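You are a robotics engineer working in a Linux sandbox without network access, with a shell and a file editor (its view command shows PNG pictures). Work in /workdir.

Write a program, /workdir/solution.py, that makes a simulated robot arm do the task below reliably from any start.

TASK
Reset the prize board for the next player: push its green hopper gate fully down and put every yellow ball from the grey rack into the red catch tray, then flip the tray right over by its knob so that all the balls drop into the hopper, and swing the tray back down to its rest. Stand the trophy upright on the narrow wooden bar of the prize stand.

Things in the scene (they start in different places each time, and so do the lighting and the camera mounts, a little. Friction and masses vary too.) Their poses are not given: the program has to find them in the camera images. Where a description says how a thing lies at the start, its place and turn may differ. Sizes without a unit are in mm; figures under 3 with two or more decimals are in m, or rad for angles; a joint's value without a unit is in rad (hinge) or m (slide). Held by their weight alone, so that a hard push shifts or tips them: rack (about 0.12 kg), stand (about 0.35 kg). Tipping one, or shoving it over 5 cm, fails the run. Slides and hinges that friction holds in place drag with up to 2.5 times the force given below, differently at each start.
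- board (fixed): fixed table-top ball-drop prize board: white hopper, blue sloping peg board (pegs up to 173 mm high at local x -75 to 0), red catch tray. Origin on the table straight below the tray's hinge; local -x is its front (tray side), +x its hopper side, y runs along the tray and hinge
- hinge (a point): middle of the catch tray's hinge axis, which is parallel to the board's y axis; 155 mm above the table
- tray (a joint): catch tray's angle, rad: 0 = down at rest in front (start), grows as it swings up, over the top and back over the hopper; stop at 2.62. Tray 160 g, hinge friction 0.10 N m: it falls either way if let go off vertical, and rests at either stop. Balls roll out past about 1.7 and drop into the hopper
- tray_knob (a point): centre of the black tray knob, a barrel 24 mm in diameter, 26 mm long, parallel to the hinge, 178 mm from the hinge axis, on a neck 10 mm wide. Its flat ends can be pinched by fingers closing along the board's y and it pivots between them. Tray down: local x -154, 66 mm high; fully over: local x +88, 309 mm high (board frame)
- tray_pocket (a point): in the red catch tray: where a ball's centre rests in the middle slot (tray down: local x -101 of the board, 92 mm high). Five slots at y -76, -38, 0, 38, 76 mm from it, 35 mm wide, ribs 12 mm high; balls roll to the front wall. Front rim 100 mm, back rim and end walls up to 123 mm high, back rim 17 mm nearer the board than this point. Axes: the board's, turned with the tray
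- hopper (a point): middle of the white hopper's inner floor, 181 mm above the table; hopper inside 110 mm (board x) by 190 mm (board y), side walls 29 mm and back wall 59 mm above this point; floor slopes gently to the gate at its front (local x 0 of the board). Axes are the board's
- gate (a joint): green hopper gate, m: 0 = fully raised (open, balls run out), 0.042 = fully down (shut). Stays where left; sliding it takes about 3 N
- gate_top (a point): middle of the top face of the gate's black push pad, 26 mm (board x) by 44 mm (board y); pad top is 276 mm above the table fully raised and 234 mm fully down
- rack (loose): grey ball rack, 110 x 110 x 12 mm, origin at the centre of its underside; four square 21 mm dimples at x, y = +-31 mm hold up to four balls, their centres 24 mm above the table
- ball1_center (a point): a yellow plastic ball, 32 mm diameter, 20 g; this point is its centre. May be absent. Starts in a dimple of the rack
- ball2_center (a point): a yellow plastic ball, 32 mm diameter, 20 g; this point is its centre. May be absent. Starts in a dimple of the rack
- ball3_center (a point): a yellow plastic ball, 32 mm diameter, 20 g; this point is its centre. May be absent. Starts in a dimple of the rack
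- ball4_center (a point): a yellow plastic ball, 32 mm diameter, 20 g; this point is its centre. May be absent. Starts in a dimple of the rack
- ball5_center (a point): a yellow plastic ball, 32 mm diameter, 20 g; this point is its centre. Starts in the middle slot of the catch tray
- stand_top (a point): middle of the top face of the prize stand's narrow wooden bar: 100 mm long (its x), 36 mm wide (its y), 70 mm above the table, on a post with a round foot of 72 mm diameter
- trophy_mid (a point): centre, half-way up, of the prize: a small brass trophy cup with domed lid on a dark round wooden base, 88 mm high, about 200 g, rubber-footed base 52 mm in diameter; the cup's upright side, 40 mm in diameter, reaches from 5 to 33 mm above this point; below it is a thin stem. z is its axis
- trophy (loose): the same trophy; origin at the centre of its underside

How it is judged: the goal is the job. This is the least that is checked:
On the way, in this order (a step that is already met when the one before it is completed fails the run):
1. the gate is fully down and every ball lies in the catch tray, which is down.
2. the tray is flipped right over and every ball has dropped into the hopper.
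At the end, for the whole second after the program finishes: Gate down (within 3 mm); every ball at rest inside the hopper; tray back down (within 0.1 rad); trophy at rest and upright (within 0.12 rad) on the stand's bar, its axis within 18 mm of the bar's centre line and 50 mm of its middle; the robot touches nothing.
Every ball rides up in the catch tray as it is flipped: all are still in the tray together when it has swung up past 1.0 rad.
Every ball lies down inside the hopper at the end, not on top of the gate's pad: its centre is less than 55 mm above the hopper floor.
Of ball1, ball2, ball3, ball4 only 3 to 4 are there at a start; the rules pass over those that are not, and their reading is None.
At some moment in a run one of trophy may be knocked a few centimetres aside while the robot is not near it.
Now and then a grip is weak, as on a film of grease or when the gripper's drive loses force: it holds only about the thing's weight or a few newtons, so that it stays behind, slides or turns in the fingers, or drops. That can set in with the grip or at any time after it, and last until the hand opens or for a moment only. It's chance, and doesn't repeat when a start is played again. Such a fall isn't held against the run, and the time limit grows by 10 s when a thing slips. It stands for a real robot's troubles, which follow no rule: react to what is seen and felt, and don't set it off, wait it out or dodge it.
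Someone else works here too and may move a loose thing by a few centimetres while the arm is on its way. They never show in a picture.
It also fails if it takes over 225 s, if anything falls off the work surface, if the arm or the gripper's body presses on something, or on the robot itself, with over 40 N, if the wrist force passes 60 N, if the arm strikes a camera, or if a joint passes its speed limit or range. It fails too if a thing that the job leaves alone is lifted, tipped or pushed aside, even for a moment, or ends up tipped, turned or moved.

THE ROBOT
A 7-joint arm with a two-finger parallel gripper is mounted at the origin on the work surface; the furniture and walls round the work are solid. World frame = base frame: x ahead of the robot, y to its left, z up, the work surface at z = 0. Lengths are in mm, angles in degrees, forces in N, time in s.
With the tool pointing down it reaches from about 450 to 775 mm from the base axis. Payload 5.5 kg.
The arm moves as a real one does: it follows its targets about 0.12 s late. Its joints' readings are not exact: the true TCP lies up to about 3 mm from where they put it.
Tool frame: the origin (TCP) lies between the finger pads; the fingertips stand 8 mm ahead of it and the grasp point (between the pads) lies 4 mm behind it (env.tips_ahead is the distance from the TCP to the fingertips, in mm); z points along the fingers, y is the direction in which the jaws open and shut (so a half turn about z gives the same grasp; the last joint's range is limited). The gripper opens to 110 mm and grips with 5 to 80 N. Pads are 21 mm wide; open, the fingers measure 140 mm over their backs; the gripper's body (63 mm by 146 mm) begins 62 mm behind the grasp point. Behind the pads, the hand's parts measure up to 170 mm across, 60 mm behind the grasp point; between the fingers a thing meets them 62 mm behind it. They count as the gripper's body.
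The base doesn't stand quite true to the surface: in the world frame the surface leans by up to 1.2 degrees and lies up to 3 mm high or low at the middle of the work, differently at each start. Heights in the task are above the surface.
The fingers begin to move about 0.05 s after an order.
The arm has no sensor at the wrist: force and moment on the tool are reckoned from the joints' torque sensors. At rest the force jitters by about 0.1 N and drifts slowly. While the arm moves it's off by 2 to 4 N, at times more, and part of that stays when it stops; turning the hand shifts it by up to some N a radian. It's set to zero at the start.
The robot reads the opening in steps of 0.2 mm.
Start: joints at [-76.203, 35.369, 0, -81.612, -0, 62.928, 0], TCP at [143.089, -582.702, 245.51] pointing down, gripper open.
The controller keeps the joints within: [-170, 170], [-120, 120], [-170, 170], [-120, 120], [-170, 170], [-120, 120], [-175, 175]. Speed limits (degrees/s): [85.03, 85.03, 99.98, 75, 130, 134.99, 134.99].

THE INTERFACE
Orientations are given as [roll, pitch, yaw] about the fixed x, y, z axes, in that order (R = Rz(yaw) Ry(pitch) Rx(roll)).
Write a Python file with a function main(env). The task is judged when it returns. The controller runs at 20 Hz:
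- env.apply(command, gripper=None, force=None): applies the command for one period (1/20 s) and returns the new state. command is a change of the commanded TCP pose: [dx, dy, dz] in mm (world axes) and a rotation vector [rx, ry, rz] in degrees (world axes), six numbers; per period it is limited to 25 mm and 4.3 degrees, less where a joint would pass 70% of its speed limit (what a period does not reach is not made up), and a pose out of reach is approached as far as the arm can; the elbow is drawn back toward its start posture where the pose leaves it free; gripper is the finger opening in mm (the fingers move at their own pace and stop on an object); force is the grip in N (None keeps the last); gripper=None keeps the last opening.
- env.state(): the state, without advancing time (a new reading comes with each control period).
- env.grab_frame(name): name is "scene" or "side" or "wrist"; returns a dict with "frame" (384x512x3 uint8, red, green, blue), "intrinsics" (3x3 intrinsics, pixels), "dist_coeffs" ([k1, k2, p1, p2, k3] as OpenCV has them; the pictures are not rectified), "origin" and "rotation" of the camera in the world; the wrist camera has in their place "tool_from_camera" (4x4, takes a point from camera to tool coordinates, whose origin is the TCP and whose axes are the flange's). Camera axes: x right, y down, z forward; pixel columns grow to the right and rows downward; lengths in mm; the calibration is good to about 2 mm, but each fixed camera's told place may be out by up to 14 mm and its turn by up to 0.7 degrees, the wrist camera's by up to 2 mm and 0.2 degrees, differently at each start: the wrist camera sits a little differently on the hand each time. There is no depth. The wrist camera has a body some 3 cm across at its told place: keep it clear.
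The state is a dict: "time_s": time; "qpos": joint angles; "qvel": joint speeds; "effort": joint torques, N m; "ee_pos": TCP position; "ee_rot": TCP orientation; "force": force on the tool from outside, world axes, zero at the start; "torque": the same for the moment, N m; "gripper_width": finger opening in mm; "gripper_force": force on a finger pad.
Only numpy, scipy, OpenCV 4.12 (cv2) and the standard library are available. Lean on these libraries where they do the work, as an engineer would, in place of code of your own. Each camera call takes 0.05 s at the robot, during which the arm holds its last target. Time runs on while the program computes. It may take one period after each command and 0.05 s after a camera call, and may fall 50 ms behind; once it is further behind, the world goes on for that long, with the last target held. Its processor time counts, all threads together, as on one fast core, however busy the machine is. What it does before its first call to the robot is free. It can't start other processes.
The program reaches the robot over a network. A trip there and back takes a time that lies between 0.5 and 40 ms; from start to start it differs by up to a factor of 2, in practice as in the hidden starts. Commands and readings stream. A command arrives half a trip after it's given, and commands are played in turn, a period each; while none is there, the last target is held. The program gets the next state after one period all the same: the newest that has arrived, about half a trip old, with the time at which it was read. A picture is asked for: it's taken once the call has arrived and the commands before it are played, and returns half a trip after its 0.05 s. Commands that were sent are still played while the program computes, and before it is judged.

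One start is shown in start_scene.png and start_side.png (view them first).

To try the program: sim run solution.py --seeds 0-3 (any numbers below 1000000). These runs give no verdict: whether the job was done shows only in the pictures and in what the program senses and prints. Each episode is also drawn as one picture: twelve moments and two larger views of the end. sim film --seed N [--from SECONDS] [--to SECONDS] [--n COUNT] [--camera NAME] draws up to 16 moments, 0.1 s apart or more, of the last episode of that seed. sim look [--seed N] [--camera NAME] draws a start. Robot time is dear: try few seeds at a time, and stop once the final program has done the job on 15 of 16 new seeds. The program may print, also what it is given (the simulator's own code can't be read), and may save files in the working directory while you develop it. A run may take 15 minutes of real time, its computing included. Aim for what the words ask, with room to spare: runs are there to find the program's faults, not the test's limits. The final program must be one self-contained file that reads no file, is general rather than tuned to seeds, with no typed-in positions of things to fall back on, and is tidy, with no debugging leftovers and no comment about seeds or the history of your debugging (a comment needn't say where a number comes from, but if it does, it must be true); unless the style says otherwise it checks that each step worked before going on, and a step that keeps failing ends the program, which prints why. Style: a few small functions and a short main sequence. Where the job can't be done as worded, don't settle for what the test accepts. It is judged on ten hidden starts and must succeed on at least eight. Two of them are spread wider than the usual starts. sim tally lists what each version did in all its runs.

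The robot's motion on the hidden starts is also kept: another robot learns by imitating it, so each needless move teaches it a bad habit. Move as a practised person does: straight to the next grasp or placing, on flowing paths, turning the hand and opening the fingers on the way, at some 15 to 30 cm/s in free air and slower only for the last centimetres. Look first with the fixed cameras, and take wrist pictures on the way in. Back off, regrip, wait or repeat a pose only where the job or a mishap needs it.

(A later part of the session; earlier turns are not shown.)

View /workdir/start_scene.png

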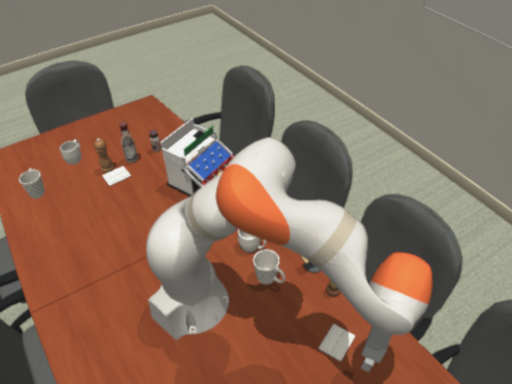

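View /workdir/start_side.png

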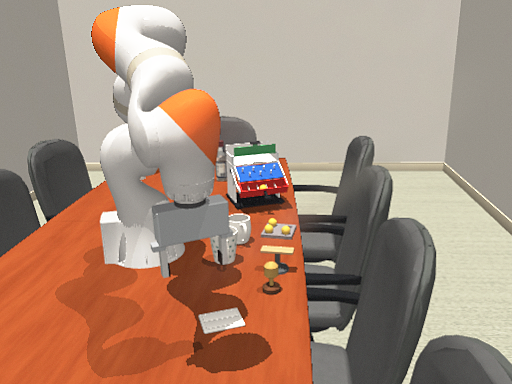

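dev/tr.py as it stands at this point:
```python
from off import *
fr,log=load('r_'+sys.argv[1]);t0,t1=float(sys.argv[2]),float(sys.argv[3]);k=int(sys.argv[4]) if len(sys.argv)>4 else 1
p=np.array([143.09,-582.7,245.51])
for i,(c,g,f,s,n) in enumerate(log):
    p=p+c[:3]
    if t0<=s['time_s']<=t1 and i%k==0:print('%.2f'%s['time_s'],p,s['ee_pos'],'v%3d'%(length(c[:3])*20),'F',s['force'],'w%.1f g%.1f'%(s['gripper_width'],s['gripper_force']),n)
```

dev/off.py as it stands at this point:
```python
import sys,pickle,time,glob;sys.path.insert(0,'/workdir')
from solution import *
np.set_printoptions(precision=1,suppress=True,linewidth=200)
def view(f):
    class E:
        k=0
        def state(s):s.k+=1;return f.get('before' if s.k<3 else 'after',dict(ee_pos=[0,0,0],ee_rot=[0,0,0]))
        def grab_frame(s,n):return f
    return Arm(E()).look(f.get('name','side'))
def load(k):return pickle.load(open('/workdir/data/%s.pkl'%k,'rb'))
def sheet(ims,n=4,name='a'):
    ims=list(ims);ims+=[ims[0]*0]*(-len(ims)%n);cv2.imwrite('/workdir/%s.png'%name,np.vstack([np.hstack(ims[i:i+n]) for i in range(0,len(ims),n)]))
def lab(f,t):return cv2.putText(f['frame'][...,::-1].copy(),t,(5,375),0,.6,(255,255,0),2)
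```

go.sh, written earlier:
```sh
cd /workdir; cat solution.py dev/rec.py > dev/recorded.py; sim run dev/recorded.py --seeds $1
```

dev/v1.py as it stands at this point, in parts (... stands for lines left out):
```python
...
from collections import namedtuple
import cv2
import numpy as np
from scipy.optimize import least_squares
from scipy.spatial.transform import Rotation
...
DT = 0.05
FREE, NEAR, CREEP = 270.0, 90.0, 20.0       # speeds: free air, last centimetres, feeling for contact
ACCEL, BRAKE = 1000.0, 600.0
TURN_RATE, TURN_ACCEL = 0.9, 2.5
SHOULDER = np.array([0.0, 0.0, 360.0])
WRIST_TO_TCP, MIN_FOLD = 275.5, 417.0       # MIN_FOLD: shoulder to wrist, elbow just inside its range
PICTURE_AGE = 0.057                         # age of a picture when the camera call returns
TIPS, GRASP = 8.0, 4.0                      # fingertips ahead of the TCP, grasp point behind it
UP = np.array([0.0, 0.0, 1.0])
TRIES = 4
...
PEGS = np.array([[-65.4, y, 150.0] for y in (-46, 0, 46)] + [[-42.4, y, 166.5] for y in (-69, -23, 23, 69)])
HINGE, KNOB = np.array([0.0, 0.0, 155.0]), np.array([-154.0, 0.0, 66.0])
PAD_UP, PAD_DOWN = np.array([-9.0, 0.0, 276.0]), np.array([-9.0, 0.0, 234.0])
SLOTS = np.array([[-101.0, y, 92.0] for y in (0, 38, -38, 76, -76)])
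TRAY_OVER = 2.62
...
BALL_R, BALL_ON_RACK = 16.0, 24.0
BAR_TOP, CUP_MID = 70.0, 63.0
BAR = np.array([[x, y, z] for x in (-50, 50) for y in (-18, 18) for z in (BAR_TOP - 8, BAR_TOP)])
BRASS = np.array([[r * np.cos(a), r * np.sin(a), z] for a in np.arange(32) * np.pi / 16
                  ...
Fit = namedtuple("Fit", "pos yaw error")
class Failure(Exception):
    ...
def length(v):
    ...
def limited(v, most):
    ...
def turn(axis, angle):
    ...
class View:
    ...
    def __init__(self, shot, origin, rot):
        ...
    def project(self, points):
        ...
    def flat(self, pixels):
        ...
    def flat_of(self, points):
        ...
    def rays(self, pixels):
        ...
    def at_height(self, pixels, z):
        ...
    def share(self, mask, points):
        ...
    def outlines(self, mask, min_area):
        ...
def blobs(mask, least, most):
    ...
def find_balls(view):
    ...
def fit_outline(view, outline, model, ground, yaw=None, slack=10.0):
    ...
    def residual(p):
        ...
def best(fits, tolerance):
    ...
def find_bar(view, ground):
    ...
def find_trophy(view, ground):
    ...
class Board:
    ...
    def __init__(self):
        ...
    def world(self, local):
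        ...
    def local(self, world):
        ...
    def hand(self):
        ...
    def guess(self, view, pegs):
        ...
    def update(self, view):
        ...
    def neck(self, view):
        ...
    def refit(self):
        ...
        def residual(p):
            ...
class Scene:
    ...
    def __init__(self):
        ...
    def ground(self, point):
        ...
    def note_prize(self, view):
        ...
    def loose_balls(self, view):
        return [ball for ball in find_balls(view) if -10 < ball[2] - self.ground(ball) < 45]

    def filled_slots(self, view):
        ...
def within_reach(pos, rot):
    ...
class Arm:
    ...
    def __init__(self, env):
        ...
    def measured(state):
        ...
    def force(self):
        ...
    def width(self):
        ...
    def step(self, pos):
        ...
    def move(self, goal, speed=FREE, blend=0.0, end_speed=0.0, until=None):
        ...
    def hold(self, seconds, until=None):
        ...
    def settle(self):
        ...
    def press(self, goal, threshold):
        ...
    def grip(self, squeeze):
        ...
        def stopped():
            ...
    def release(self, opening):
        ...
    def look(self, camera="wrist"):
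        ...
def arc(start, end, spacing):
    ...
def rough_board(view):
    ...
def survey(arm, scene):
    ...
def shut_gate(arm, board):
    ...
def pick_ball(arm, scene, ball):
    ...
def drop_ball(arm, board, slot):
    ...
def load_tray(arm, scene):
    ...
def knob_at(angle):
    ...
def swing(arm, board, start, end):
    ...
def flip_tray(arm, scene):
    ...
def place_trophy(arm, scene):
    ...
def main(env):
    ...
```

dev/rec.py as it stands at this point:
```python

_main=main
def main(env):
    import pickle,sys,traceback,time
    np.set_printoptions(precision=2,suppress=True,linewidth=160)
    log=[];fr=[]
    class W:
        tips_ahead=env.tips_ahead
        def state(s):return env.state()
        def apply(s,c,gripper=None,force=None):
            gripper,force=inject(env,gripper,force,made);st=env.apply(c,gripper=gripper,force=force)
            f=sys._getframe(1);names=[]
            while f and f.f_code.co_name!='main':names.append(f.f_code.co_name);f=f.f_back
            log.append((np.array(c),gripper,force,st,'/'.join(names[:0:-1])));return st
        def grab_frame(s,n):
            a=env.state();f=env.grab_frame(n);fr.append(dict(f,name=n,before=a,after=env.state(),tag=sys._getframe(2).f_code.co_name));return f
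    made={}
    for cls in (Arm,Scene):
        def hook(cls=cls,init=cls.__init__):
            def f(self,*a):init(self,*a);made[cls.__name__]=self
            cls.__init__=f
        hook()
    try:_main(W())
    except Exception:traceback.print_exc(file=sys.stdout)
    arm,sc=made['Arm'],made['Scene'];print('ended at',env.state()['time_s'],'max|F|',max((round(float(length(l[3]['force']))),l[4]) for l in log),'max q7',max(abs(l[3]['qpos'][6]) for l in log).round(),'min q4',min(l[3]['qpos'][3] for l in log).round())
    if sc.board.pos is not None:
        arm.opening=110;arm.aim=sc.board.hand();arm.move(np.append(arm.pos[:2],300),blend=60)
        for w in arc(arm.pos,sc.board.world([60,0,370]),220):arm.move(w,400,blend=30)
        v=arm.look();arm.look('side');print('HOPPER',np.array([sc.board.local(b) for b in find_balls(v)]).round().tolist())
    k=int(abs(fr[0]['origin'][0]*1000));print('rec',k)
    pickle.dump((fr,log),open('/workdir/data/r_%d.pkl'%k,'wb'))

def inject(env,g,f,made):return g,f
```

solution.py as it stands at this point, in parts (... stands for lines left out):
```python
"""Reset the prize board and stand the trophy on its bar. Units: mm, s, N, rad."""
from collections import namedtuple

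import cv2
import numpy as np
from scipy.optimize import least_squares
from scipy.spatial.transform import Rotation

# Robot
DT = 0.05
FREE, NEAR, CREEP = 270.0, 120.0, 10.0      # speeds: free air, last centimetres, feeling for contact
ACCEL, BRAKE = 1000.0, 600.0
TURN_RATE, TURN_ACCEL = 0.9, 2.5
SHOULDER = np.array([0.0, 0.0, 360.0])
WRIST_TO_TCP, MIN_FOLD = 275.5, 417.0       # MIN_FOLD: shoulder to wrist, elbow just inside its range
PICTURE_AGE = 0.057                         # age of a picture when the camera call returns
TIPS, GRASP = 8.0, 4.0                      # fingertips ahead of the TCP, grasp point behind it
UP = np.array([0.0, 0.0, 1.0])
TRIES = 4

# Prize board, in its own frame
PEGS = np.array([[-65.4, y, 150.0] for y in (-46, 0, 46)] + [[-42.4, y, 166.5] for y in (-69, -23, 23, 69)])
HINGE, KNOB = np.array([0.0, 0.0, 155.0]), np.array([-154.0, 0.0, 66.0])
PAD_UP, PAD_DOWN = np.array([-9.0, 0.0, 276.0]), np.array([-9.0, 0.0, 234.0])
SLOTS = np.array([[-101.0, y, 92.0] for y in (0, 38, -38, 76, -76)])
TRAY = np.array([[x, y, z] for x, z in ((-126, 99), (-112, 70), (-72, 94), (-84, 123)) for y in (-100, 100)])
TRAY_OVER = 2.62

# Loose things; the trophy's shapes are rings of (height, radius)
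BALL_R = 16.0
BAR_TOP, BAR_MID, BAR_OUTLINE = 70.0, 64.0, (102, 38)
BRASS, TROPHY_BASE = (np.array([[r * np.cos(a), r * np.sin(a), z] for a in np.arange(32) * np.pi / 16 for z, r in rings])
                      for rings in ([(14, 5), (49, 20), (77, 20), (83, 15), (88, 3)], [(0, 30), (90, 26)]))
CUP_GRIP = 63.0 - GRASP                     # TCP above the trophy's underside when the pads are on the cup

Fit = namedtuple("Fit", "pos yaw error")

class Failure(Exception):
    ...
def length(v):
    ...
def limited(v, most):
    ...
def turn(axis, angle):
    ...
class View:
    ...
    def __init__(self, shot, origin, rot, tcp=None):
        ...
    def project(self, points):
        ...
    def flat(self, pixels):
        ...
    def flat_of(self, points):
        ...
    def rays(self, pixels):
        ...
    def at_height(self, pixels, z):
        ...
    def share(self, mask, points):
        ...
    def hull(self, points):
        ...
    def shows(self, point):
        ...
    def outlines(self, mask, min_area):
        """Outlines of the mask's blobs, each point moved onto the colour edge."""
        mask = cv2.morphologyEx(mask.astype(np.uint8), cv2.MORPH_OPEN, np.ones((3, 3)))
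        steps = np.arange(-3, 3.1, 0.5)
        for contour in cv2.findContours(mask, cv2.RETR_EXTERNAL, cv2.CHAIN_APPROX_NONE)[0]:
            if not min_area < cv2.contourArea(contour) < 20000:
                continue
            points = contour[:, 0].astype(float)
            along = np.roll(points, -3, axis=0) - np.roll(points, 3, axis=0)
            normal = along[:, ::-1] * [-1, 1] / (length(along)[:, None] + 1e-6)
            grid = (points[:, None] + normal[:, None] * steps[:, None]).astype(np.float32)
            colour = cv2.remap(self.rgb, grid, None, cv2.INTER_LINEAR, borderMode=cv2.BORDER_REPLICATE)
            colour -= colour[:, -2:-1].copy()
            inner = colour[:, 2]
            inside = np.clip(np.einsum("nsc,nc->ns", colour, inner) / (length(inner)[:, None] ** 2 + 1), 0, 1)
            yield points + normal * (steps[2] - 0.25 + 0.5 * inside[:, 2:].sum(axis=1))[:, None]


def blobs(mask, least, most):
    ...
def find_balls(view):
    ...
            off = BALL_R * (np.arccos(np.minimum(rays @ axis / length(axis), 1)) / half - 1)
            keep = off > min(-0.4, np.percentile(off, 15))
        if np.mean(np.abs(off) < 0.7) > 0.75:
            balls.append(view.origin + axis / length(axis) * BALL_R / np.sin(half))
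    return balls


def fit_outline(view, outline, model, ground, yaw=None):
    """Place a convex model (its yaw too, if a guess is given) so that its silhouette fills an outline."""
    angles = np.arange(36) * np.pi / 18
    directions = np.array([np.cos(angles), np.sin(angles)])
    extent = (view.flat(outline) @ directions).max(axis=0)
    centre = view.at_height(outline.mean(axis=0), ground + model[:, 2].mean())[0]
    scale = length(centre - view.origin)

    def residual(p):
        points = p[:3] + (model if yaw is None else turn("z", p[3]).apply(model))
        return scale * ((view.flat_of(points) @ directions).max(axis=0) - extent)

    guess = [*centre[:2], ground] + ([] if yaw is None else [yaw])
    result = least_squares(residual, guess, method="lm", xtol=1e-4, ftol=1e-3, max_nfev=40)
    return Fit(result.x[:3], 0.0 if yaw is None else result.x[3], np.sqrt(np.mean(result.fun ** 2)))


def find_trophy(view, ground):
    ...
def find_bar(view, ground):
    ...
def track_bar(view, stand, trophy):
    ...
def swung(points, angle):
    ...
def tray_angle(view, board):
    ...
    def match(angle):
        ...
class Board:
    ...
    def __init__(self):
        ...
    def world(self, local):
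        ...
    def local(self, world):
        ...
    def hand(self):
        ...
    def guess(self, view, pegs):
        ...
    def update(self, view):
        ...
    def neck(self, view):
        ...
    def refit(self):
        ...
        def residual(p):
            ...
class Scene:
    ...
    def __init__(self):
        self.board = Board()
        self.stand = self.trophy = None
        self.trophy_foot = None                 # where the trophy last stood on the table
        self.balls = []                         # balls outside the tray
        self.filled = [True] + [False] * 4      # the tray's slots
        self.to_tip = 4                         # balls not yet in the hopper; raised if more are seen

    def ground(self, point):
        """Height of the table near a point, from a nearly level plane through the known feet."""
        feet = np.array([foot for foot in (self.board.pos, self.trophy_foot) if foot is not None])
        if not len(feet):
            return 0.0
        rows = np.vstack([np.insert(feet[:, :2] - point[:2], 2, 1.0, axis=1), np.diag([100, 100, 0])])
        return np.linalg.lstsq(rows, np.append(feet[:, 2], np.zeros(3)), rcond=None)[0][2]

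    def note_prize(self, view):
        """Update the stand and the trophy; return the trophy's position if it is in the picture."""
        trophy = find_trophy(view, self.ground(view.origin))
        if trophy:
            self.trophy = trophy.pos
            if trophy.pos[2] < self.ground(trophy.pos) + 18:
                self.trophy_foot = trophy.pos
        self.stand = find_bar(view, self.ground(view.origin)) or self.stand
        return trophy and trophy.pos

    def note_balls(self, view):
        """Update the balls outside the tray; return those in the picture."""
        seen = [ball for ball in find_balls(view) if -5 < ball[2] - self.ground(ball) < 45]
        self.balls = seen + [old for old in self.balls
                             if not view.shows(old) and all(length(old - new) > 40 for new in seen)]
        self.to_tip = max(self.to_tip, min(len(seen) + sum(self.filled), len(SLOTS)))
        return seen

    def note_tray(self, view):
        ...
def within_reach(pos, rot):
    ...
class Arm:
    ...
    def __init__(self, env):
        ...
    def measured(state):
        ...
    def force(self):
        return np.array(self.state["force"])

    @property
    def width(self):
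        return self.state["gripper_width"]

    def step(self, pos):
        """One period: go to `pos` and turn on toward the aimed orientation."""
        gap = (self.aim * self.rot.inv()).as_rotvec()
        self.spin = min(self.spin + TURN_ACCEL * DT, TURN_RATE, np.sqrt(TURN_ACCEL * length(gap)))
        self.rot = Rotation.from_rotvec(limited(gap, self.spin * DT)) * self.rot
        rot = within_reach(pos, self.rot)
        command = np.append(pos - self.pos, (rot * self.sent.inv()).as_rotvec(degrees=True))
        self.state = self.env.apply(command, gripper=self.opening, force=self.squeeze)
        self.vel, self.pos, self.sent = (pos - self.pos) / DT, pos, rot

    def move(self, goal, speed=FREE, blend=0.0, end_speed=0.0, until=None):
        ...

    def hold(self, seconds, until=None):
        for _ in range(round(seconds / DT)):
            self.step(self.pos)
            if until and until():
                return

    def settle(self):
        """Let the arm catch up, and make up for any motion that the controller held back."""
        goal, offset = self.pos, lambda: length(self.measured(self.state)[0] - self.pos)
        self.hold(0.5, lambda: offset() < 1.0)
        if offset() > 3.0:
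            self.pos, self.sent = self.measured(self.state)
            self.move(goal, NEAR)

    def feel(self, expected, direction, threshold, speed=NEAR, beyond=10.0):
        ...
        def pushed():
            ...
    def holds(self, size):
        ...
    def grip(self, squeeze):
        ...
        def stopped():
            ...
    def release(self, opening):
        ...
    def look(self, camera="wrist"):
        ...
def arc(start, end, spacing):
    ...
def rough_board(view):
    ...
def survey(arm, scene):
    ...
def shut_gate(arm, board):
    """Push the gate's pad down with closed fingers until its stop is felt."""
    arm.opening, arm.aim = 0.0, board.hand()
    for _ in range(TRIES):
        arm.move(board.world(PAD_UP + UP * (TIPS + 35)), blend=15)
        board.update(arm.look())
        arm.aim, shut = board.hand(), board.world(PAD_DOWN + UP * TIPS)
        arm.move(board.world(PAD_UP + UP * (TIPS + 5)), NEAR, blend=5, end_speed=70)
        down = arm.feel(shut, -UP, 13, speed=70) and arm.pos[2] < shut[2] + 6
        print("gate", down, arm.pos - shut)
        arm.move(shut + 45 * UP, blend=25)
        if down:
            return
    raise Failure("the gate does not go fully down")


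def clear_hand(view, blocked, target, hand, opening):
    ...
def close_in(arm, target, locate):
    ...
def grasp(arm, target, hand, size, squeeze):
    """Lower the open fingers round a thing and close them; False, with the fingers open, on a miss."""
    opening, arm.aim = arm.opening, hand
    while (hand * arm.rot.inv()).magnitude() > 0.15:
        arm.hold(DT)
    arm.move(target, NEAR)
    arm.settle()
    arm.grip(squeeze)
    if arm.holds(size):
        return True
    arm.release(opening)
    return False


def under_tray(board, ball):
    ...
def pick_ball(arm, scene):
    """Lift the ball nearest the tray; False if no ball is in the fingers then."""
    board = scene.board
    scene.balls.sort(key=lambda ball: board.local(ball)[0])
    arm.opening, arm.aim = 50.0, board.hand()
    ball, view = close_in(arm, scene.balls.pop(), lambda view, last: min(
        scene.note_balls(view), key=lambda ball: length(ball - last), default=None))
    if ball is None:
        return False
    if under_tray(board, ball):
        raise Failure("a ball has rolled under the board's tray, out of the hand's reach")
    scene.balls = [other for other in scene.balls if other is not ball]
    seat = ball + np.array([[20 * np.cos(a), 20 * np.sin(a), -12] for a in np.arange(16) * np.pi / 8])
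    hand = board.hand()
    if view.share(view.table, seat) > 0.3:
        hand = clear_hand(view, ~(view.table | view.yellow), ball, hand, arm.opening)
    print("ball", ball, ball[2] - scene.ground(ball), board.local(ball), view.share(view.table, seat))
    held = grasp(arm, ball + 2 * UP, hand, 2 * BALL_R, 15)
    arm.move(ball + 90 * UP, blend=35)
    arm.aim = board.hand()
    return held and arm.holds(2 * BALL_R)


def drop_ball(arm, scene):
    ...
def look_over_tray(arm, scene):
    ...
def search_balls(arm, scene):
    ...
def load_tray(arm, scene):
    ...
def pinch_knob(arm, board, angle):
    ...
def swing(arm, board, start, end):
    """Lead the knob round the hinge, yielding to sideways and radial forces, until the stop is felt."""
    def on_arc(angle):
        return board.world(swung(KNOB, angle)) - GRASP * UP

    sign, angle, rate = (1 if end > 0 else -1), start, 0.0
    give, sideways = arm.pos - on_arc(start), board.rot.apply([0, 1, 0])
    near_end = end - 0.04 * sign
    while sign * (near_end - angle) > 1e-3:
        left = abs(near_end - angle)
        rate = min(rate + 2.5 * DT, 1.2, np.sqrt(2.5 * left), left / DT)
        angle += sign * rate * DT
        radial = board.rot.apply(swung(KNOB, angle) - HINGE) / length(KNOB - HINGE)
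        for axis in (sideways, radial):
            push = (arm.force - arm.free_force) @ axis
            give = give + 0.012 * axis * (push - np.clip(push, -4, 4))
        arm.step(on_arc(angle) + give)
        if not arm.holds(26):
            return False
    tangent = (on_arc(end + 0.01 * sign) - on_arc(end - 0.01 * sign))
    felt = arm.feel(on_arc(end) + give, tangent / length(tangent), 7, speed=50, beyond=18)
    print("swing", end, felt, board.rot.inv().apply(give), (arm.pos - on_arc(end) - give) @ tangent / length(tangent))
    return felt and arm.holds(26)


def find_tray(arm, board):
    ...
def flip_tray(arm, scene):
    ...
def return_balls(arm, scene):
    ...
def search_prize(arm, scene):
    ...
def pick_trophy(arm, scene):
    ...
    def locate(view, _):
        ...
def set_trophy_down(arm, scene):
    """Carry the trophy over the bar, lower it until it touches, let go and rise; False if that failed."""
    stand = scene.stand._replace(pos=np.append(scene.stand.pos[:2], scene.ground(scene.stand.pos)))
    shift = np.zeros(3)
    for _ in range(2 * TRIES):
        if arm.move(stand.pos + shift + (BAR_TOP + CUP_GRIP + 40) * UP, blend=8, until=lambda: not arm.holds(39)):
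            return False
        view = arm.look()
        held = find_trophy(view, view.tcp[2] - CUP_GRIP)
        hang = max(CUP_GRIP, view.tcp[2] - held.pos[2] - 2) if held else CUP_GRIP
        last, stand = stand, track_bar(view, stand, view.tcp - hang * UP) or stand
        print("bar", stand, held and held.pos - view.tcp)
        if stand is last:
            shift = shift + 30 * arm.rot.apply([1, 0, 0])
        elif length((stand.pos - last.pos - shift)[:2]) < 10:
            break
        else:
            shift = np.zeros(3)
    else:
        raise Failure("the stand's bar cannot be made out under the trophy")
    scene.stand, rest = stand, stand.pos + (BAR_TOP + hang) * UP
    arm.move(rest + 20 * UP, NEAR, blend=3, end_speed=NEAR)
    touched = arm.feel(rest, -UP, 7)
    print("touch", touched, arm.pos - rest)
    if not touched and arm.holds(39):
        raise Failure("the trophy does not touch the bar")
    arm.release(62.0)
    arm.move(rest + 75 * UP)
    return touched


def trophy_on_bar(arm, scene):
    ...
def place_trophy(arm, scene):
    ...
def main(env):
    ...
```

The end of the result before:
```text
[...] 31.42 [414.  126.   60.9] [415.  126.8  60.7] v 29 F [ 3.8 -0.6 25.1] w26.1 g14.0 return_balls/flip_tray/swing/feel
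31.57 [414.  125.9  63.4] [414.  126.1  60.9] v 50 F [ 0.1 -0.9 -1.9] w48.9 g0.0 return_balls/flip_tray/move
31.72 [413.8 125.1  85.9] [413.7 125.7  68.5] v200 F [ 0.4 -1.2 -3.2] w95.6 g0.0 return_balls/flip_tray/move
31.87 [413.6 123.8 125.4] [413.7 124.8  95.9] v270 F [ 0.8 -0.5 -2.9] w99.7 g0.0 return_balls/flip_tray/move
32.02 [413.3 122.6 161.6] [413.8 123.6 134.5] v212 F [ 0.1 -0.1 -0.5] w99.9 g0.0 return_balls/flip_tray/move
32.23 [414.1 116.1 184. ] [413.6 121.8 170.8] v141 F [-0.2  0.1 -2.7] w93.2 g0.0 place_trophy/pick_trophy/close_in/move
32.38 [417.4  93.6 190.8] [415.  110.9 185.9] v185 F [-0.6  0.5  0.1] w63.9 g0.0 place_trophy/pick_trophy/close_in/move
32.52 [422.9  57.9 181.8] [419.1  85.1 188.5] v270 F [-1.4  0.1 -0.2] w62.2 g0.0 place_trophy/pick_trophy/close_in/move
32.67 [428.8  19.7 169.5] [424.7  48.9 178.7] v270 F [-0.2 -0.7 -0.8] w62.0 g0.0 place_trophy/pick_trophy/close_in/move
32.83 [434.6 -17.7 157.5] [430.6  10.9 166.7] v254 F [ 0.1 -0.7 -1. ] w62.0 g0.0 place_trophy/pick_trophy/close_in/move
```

```bash
cd /workdir/dev; python3 tr.py 129555 5.1 5.7;python3 tr.py 86736 5.6 6.6; cat > t6.py <<'E'
from off import *
import itertools
def edges(v,mode):
    mask=cv2.morphologyEx(v.yellow.astype(np.uint8),cv2.MORPH_OPEN,np.ones((3,3)));steps=np.arange(-3,3.1,.5)
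    for c in cv2.findContours(mask,cv2.RETR_EXTERNAL,cv2.CHAIN_APPROX_NONE)[0]:
        if not 120<cv2.contourArea(c)<20000:continue
        p=c[:,0].astype(float);al=np.roll(p,-3,0)-np.roll(p,3,0);n=al[:,::-1]*[-1,1]/(length(al)[:,None]+1e-6)
        col=cv2.remap(v.rgb,(p[:,None]+n[:,None]*steps[:,None]).astype(np.float32),None,cv2.INTER_LINEAR,borderMode=cv2.BORDER_REPLICATE)
        if mode[1]=='l':col=(col/255)**2.2*255
        if mode[0]=='c':col=col-col.mean(2,keepdims=True)
        if mode[0]=='y':col=col[...,1:2]-col[...,2:3]
        d=np.diff(col,axis=1)
        if mode[2]=='s':
            inner=col[:,2]-col[:,-2];g=np.maximum(-np.einsum('nsc,nc->ns',d,inner),0)**2+1e-9
        else:g=length(d)**int(mode[2])+1e-9
        yield p+n*((g*(steps[1:]-.25)).sum(1)/g.sum(1))[:,None]
for mode in ('old','rg2','rg4','cg2','cg4','cgs','yg2','ygs','cl2','rl2'):
  out=[]
  for k in sys.argv[1:]:
    fr,log=load(k);e=[]
    for i,f in enumerate(fr[:-2]):
      if f['name']!='wrist':continue
      v=view(f)
      if mode!='old':v.outlines=lambda m,a:edges(v,mode)
      B=np.array([b for b in find_balls(v) if -10<b[2]<50])
      if len(B)<2 or v.origin[2]>300:continue
      d=B-v.origin;P=d/-d[:,2:]
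      z=np.mean([v.origin[2]-(62 if length(B[a]-B[b])<75 else 87.68)/length(P[a]-P[b]) for a,b in itertools.combinations(range(len(B)),2)])
      e+=list(B[:,2]-z)
    out.append('%5.1f+-%.1f (%d)'%(np.mean(e),np.std(e),len(e)))
  print(mode,*out)
E
python3 t6.py r_100685 r_129555 r_86736
```

```text
5.14 [417.1 233.2 245.4] [417.  233.2 248.4] v 10 F [-1.4  0.3  5.9] w0.5 g2.5 shut_gate/feel/move
5.19 [417.1 233.2 244.9] [417.  233.2 246.9] v 10 F [-2.5 -0.   6.4] w0.5 g2.5 shut_gate/feel/move
5.24 [417.1 233.2 244.4] [416.9 233.2 245.9] v 10 F [-2.9  0.5  6.3] w0.5 g2.5 shut_gate/feel/move
5.29 [417.1 233.2 243.9] [416.9 233.2 245.3] v 10 F [-3.1  0.2  6.4] w0.5 g2.5 shut_gate/feel/move
5.34 [417.1 233.2 243.4] [416.9 233.2 244.7] v 10 F [-3.2  0.2  6.6] w0.5 g2.5 shut_gate/feel/move
5.39 [417.1 233.2 242.9] [416.9 233.2 244.2] v 10 F [-3.3 -0.1  6.7] w0.5 g2.5 shut_gate/feel/move
5.44 [417.1 233.2 242.4] [416.9 233.2 243.6] v 10 F [-3.6 -0.8  7.2] w0.5 g2.5 shut_gate/feel/move
5.49 [417.1 233.2 241.9] [416.9 233.2 243.1] v 10 F [-3.6 -0.6  6.5] w0.5 g2.5 shut_gate/feel/move
5.54 [417.1 233.2 241.4] [416.9 233.2 242.6] v 10 F [-3.2 -0.5  7.5] w0.5 g3.2 shut_gate/feel/move
5.59 [417.1 233.2 240.9] [417.  233.2 242.4] v 10 F [-8.1 -3.2 30.3] w0.5 g14.3 shut_gate/feel/move
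5.64 [417.1 233.2 242.7] [417.  233.2 242.2] v 36 F [-11.3  -5.2  44.5] w0.5 g21.6 shut_gate/feel
5.69 [417.1 233.2 245.2] [417.  233.2 242.3] v 50 F [-9.5 -4.  28.5] w0.5 g13.6 shut_gate/move
5.61 [408.7 266.9 242.1] [409.1 267.  241.7] v 38 F [-3.7 -8.  39.7] w0.5 g20.6 shut_gate/feel
5.66 [408.7 266.9 244.6] [409.1 266.9 241.9] v 49 F [-0.3 -5.6 17.3] w0.5 g9.5 shut_gate/move
5.71 [408.7 266.9 249.6] [408.9 266.9 242.7] v 99 F [ 1.5 -0.4 -2.8] w0.5 g0.0 shut_gate/move
5.76 [408.7 266.9 257.1] [408.6 266.8 245. ] v149 F [ 1.2 -0.9 -3.2] w0.5 g0.0 shut_gate/move
5.81 [408.7 266.9 265.4] [408.6 266.8 249.6] v165 F [ 1.1 -1.1 -2.7] w0.5 g0.0 shut_gate/move
5.86 [408.8 265.6 271.5] [408.6 266.8 255.9] v125 F [-0.4 -1.4 -3.5] w0.5 g0.0 return_balls/load_tray/pick_ball/close_in/move
5.91 [409.1 263.1 275.5] [408.8 266.5 262.8] v 94 F [-1.3  0.2 -2.7] w7.3 g0.0 return_balls/load_tray/pick_ball/close_in/move
5.96 [409.6 259.3 277.3] [409.  265.4 268.7] v 84 F [ 1.1 -0.5 -0.7] w23.2 g0.0 return_balls/load_tray/pick_ball/close_in/move
6.01 [410.1 254.3 276.9] [409.3 263.1 273.1] v100 F [-0.5  1.7  0.3] w39.9 g0.0 return_balls/load_tray/pick_ball/close_in/move
6.06 [410.8 248.1 274.3] [409.7 259.7 275.4] v134 F [-0.6  1.9  1.4] w46.5 g0.0 return_balls/load_tray/pick_ball/close_in/move
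6.11 [411.6 240.9 269.5] [410.2 255.1 275.6] v175 F [-0.3  1.9  1.2] w48.6 g0.0 return_balls/load_tray/pick_ball/close_in/move
6.16 [412.6 232.5 262.5] [410.9 249.3 273.6] v219 F [0.3 0.7 2.2] w49.6 g0.0 return_balls/load_tray/pick_ball/close_in/move
6.21 [413.6 223.1 253.1] [411.7 242.4 269.4] v265 F [-0.3 -0.7  1.1] w49.9 g0.0 return_balls/load_tray/pick_ball/close_in/move
6.26 [414.7 213.6 243.6] [412.7 234.4 263. ] v270 F [0.4 0.3 0.9] w49.9 g0.0 return_balls/load_tray/pick_ball/close_in/move
6.31 [415.8 204.1 234. ] [413.7 225.6 254.9] v270 F [0.1 0.7 0.1] w50.1 g0.0 return_balls/load_tray/pick_ball/close_in/move
6.36 [416.8 194.7 224.5] [414.8 216.4 245.9] v270 F [-0.1 -0.3 -1.4] w50.1 g0.0 return_balls/load_tray/pick_ball/close_in/move
6.41 [417.9 185.2 214.9] [415.8 207.  236.5] v270 F [-0.2 -0.4  0. ] w50.1 g0.0 return_balls/load_tray/pick_ball/close_in/move
6.46 [419.  175.7 205.4] [416.9 197.5 227.1] v270 F [ 0.9  0.1 -0.1] w50.1 g0.0 return_balls/load_tray/pick_ball/close_in/move
6.51 [420.1 166.2 195.8] [418.  188.1 217.6] v270 F [-0.  -0.4  0.2] w50.1 g0.0 return_balls/load_tray/pick_ball/close_in/move
6.56 [421.1 156.7 186.3] [419.  178.6 208.1] v270 F [-0.6 -0.5 -0.3] w50.1 g0.0 return_balls/load_tray/pick_ball/close_in/move
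old  -1.9+-0.7 (27)  -4.0+-0.8 (10)  -3.3+-1.8 (18)
rg2  -1.6+-0.8 (27)  -3.2+-1.3 (10)  -3.2+-2.2 (18)
rg4  -1.1+-1.1 (27)  -1.1+-1.4 (10)  -2.7+-2.2 (18)
cg2  -1.9+-0.6 (27)  -4.3+-0.8 (10)  -3.6+-2.6 (18)
cg4  -1.7+-0.6 (27)  -3.7+-0.7 (10)  -3.5+-2.7 (18)
cgs  -1.9+-0.6 (27)  -4.1+-0.7 (10)  -3.6+-2.6 (18)
yg2  -2.3+-0.7 (27)  -5.3+-0.9 (10)  -4.1+-2.6 (18)
ygs  -2.3+-0.7 (27)  -5.3+-0.9 (10)  -4.1+-2.6 (18)
cl2  -2.7+-0.9 (27)  -5.6+-1.0 (10)  -2.6+-1.8 (18)
rl2  -3.5+-0.8 (27)  -4.8+-1.9 (10)  -2.8+-1.4 (18)
```

```bash
cd /workdir; cat > dev/ed.py <<'E'
s=open('/workdir/solution.py').read()
def sub(a,b,new):
    global s
    i=s.index(a);j=s.index(b,i) if b else len(s);s=s[:i]+new+s[j:]
def rep(a,b):
    global s
    assert s.count(a)==1,(s.count(a),a)
    s=s.replace(a,b)
def save():open('/workdir/solution.py','w').write(s)
E
cd dev; python3 - <<'E'
from ed import *
rep("steps[2] - 0.25 + 0.5 * inside","steps[2] + 0.1 + 0.5 * inside")
rep("BALL_R = 16.0\n","BALL_R, BALL_ON_RACK, DIMPLE_PITCH = 16.0, 24.0, 62.0\n")
rep("270.0, 120.0, 10.0","270.0, 120.0, 7.0")
rep("from collections import namedtuple\n","from collections import namedtuple\nfrom itertools import combinations\n")
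rep('''def fit_outline(''','''def rack_foot(view, balls):
    """The table under the rack, from the spacing of its balls, which gives depth better than their size."""
    feet = []
    for a, b in combinations(balls, 2):
        flat_a, flat_b = view.at_height(view.project([a, b]), (a[2] + b[2]) / 2)
        for pitch in (DIMPLE_PITCH, DIMPLE_PITCH * np.sqrt(2)):
            middle = view.origin + ((flat_a + flat_b) / 2 - view.origin) * pitch / length(flat_a - flat_b)
            if abs(middle[2] - flat_a[2]) < 7 and view.origin[2] - middle[2] < 300:
                feet.append(middle - BALL_ON_RACK * UP)
    return np.median(feet, axis=0) if feet else None


def fit_outline(''')
rep('''        self.trophy_foot = None                 # where the trophy last stood on the table
''','''        self.feet = {}                          # points on the table, under the rack and the trophy
''')
sub("        feet = np.array([foot for","    def note_prize",'''        feet = np.array([foot for foot in (self.board.pos, *self.feet.values()) if foot is not None])
        if not len(feet):
            return 0.0
        offsets = feet[:, :2] - point[:2]
        weights = 1 / (0.5 + 0.02 * length(offsets))
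        rows = np.vstack([np.insert(offsets, 2, 1.0, axis=1) * weights[:, None], np.diag([50, 50, 0])])
        return np.linalg.lstsq(rows, np.append(feet[:, 2] * weights, np.zeros(3)), rcond=None)[0][2]

''')
rep("self.trophy_foot = trophy.pos",'self.feet["trophy"] = trophy.pos')
rep('''        self.balls = seen + [''','''        foot = rack_foot(view, seen)
        if foot is not None:
            self.feet["rack"] = (foot + self.feet.get("rack", foot)) / 2
        self.balls = seen + [''')
sub("    def feel(","    def holds",'''    def pushed_back(self, direction, threshold):
        """A test for resistance to motion in a direction, beyond the force felt now."""
        zero = self.force
        return lambda: (zero - self.force) @ direction > threshold

    def recoil(self, direction, extra):
        """Take back at once what the target has run ahead of the blocked hand, and a little more."""
        lead = (self.pos - self.measured(self.state)[0]) @ direction
        self.step(self.pos - (lead + extra) * direction)
        self.vel = np.zeros(3)

    def feel(self, expected, direction, speed, creep, beyond=10.0):
        """Go on until pushed back, creeping round the expected contact; True on contact."""
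        early = self.pushed_back(direction, 13)
        touched = self.move(expected - 4 * direction, speed, blend=0.5, end_speed=creep, until=early)
        if not touched:
            light = self.pushed_back(direction, 7)
            touched = self.move(expected + beyond * direction, creep, until=lambda: light() or early())
        if touched:
            self.recoil(direction, 0.4)
        return touched

''')
rep("arm.feel(shut, -UP, 13, speed=70)","arm.feel(shut, -UP, 70, CREEP)")
rep("7, speed=50, beyond=18)","50, 3 * CREEP, beyond=20)")
rep("arm.feel(rest, -UP, 7)","arm.feel(rest, -UP, NEAR, 1.5 * CREEP)")
rep("PEGS = np.array([[-65.4, y, 150.0] for y in (-46, 0, 46)] + [[-42.4, y, 166.5]","PEGS = np.array([[-65.4, y, 148.5] for y in (-46, 0, 46)] + [[-42.4, y, 165.0]")
rep('''    arm.move(target, NEAR)
    arm.settle()
    arm.grip(squeeze)
''','''    blocked = arm.pushed_back(-UP, 12)
    if arm.move(target, NEAR, until=blocked) or arm.settle(blocked):
        arm.recoil(-UP, 2.0)
    arm.grip(squeeze)
''')
sub("    def settle","    def pushed_back",'''    def settle(self, until=lambda: False):
        """Let the arm catch up, making up for motion the controller held back; True if `until` ended that."""
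        goal = self.pos
        self.hold(0.5, lambda: self.lag() < 1.0 or until())
        if self.lag() > 3.0 and not until():
            self.pos, self.sent = self.measured(self.state)
            self.move(goal, NEAR, until=until)
        return until()

''')
rep('''    def step(self, pos):''','''    def lag(self):
        return length(self.measured(self.state)[0] - self.pos)

    def step(self, pos):''')
sub("    hand = board.hand()\n    if view.share(view.table, seat)","    arm.move(ball + 90",'''    on_rack = view.share(view.table, seat) < 0.3
    print("ball", ball, round(ball[2] - scene.ground(ball), 1), board.local(ball), view.share(view.table, seat))
    ball = view.at_height(view.project(ball), scene.ground(ball) + (BALL_ON_RACK if on_rack else BALL_R))[0]
    hand = board.hand() if on_rack else clear_hand(view, ~(view.table | view.yellow), ball, board.hand(), arm.opening)
    held = grasp(arm, ball + 2 * UP, hand, 2 * BALL_R, 15)
''')
rep("-5 < ball[2] - self.ground(ball) < 45","-10 < ball[2] - self.ground(ball) < 45")
save()
r=open('rec.py').read()
i=r.index("    try:_main");j=r.index("def inject")
r=r[:i]+'''    def dump():
        k=int(abs(fr[0]['origin'][0]*1000));pickle.dump((fr,log),open('/workdir/data/r_%d.pkl'%k,'wb'));return k
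    try:_main(W())
    except Exception:traceback.print_exc(file=sys.stdout)
    finally:
        print('rec',dump(),'ended at',log[-1][3]['time_s'],'max|F|',max((round(float(length(l[3]['force']))),l[4]) for l in log),'max q7',max(abs(l[3]['qpos'][6]) for l in log).round(),'min q4',min(l[3]['qpos'][3] for l in log).round())
    arm,sc=made['Arm'],made['Scene']
    if POST and sc.board.pos is not None:
        arm.look('side');arm.opening=110;arm.aim=sc.board.hand();arm.move(np.append(arm.pos[:2],300),blend=60)
        for w in arc(arm.pos,sc.board.world([110,0,370]),220):arm.move(w,400,blend=30)
        v=arm.look();arm.look('side');dump()
POST=False
'''+r[j:]
open('rec.py','w').write(r)
E
cd ..; sh dev/go.sh 1-2;  sh dev/go.sh 4-5
```

```text
seed 1: ran (35.47 s, 0.08 s of it while the program computed)
  peaks (forces smoothed over 0.04 s; joint_speed as a share of its limit): {'wrist_N': 30.31, 'joint_speed': 0.43}
  printed:
    Fit(pos=array([ 268.67, -334.27,  -12.62]), yaw=np.float32(0.6526141), error=0.0) [ 413.45 -281.94  -12.62] 3 [416.58 240.61   1.97] [-0.01  0.06 97.06]
    gate True [-0.    0.    0.32]
    ball [485.19   8.74  24.95] 23.7 [-239.05  -40.44   23.17] 0.0
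    ball [420.06 -49.33  24.85] 24.8 [-288.68   31.33   22.69] 0.0
    ball [482.5  -53.05  24.98] 24.6 [-300.04  -30.18   22.85] 0.0
    swing 2.62 True [ 0.55  0.82 -0.37] 5.209528497381701
    swing 0.0 True [ 4.12  0.43 -1.96] -0.7691137665816795
    trophy [ 416.33 -275.26   -2.18] Fit(pos=array([ 273.04, -326.28,   -2.34]), yaw=np.float32(0.6469872), error=0.0)
    bar Fit(pos=array([ 279.04, -327.28,   -1.98]), yaw=np.float64(0.6469871997833252), error=np.float64(-1689.5292991581537)) [  0.97  -2.23 -57.25]
    touch True [-0.    0.    2.21]
    final 1.7015329601878735 -0.3838304040314416 68.87667210199614 0.760548189621883
    Done.
    rec 129555 ended at 34.0917 max|F| (33, 'return_balls/flip_tray/swing/feel/move') max q7 124.0 min q4 -119.0
seed 2: ran (37.39 s)
  peaks (forces smoothed over 0.04 s; joint_speed as a share of its limit): {'wrist_N': 27.24, 'joint_speed': 0.47}; upsets: ['trophy was moved 19 mm at 31.2 s']
  printed:
    Fit(pos=array([ 414.95, -125.69,   -8.25]), yaw=np.float32(-0.5572718), error=0.0) [ 270.14 -337.57   -8.25] 3 [430.88 399.87   3.13] [ 0.15  0.17 82.52]
    gate True [0.   0.   2.28]
    ball [433.83 148.57  22.24] 22.2 [-248.12  -34.78   17.32] 0.0
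    ball [493.61 133.99  22.2 ] 22.6 [-254.81  -95.94   17.01] 0.0
    ball [418.11  88.75  23.19] 24.2 [-309.48  -26.96   17.94] 0.0
    swing 2.62 True [-0.61 -0.54  0.09] 1.3677250716302023
    swing 0.0 True [ 1.2  -1.05 -0.35] -0.5098983628578319
    trophy [ 288.64 -350.18   -8.03] Fit(pos=array([ 414.95, -125.69,   -8.25]), yaw=np.float32(-0.5572718), error=0.0)
    bar Fit(pos=array([ 419.95, -123.69,   -4.01]), yaw=np.float64(-0.5572717785835266), error=np.float64(-891.6415966552622)) [ -0.99   1.03 -58.01]
    touch True [ 0.    0.   -0.29]
    final -0.44232671248290173 -0.12714564802926143 71.42525886808822 0.25313909984228017
    Done.
    rec 123229 ended at 36.025 max|F| (32, 'return_balls/flip_tray/swing/feel/recoil') max q7 146.0 min q4 -118.0
seed 1 drawn, picture: /workdir/pics/film_21_1.png
seed 2 drawn, picture: /workdir/pics/film_21_2.png
2 run
seed 4: ran (37.03 s, 0.33 s of it while the program computed)
  peaks (forces smoothed over 0.04 s; joint_speed as a share of its limit): {'wrist_N': 25.84, 'joint_speed': 0.45}
  printed:
    Fit(pos=array([ 399.06, -204.2 ,    2.94]), yaw=np.float32(-0.38835615), error=0.0) [ 334.81 -365.18    2.94] 3 [438.22 333.7    4.39] [-0.08  0.36 82.  ]
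    gate True [ 0.   0.  -1.4]
    ball [415.61 102.94  23.39] 22.5 [-231.57   -9.41   17.55] 0.0
    ball [495.16  67.97  24.34] 23.1 [-255.7   -92.88   18.72] 0.0
    ball [437.32  45.99  24.65] 23.4 [-285.15  -38.46   18.64] 0.0
    swing 2.62 True [ 0.06 -0.01  0.13] 6.395276111146455
    swing 0.0 True [ 5.53 -0.21 -2.6 ] -1.5181771099569874
    trophy [ 334.98 -364.96    4.02] Fit(pos=array([ 395.15, -203.23,    2.35]), yaw=np.float32(-0.39754984), error=0.0)
    bar Fit(pos=array([ 399.15, -204.23,    3.25]), yaw=np.float64(-0.3975498378276825), error=np.float64(-753.5839279089209)) [ -0.99  -1.18 -59.64]
    touch True [ 0.    0.   -0.22]
    final -1.484360883879144 -1.4394097197291569 69.42182920385734 0.3808815986095211
    Done.
    rec 114978 ended at 35.55 max|F| (32, 'place_trophy/set_trophy_down/feel/recoil') max q7 142.0 min q4 -118.0
seed 5: ran (41.03 s, 0.18 s of it while the program computed)
  peaks (forces smoothed over 0.04 s; joint_speed as a share of its limit): {'wrist_N': 32.47, 'joint_speed': 0.51}; upsets: ['trophy knocked at 18.3 s']
  printed:
    Fit(pos=array([ 399.91, -179.88,   -4.79]), yaw=np.float32(0.52237505), error=0.0) [ 347.09 -307.91   -4.94] 4 [458.53 263.24   2.72] [-0.14  0.02 85.73]
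    gate True [0.   0.   4.93]
    ball [420.66  62.28  21.98] 25.3 [-205.16   21.3    22.21] 0.0
    ball [481.38  55.1   21.57] 24.9 [-207.89  -39.78   21.99] 0.0
    ball [412.71   1.28  21.58] 24.4 [-266.57   24.79   21.56] 0.0
    ball [473.23  -6.62  20.92] 23.7 [-270.04  -36.15   21.09] 0.0
    swing 2.62 True [-0.55  0.89  0.72] 3.349722286596827
    swing 0.0 True [ 3.19 -0.71 -0.64] -1.5646158664005883
    trophy [ 421.97 -327.61   -7.8 ] Fit(pos=array([ 402.35, -175.21,   -7.68]), yaw=np.float32(0.5195083), error=0.0)
    bar Fit(pos=array([ 401.35, -180.21,   -5.52]), yaw=np.float64(0.5195083022117615), error=np.float64(-1172.003743199377)) [  1.95  -1.92 -62.34]
    touch True [ 0.    0.   -7.36]
    final 0.0891045456047591 -5.419733102807447 69.06602763449703 0.3640063238206824
    Done.
    rec 125064 ended at 39.6083 max|F| (38, 'shut_gate/feel/recoil') max q7 133.0 min q4 -119.0
seed 4 drawn, picture: /workdir/pics/film_23_4.png
seed 5 drawn, picture: /workdir/pics/film_23_5.png
2 run
```

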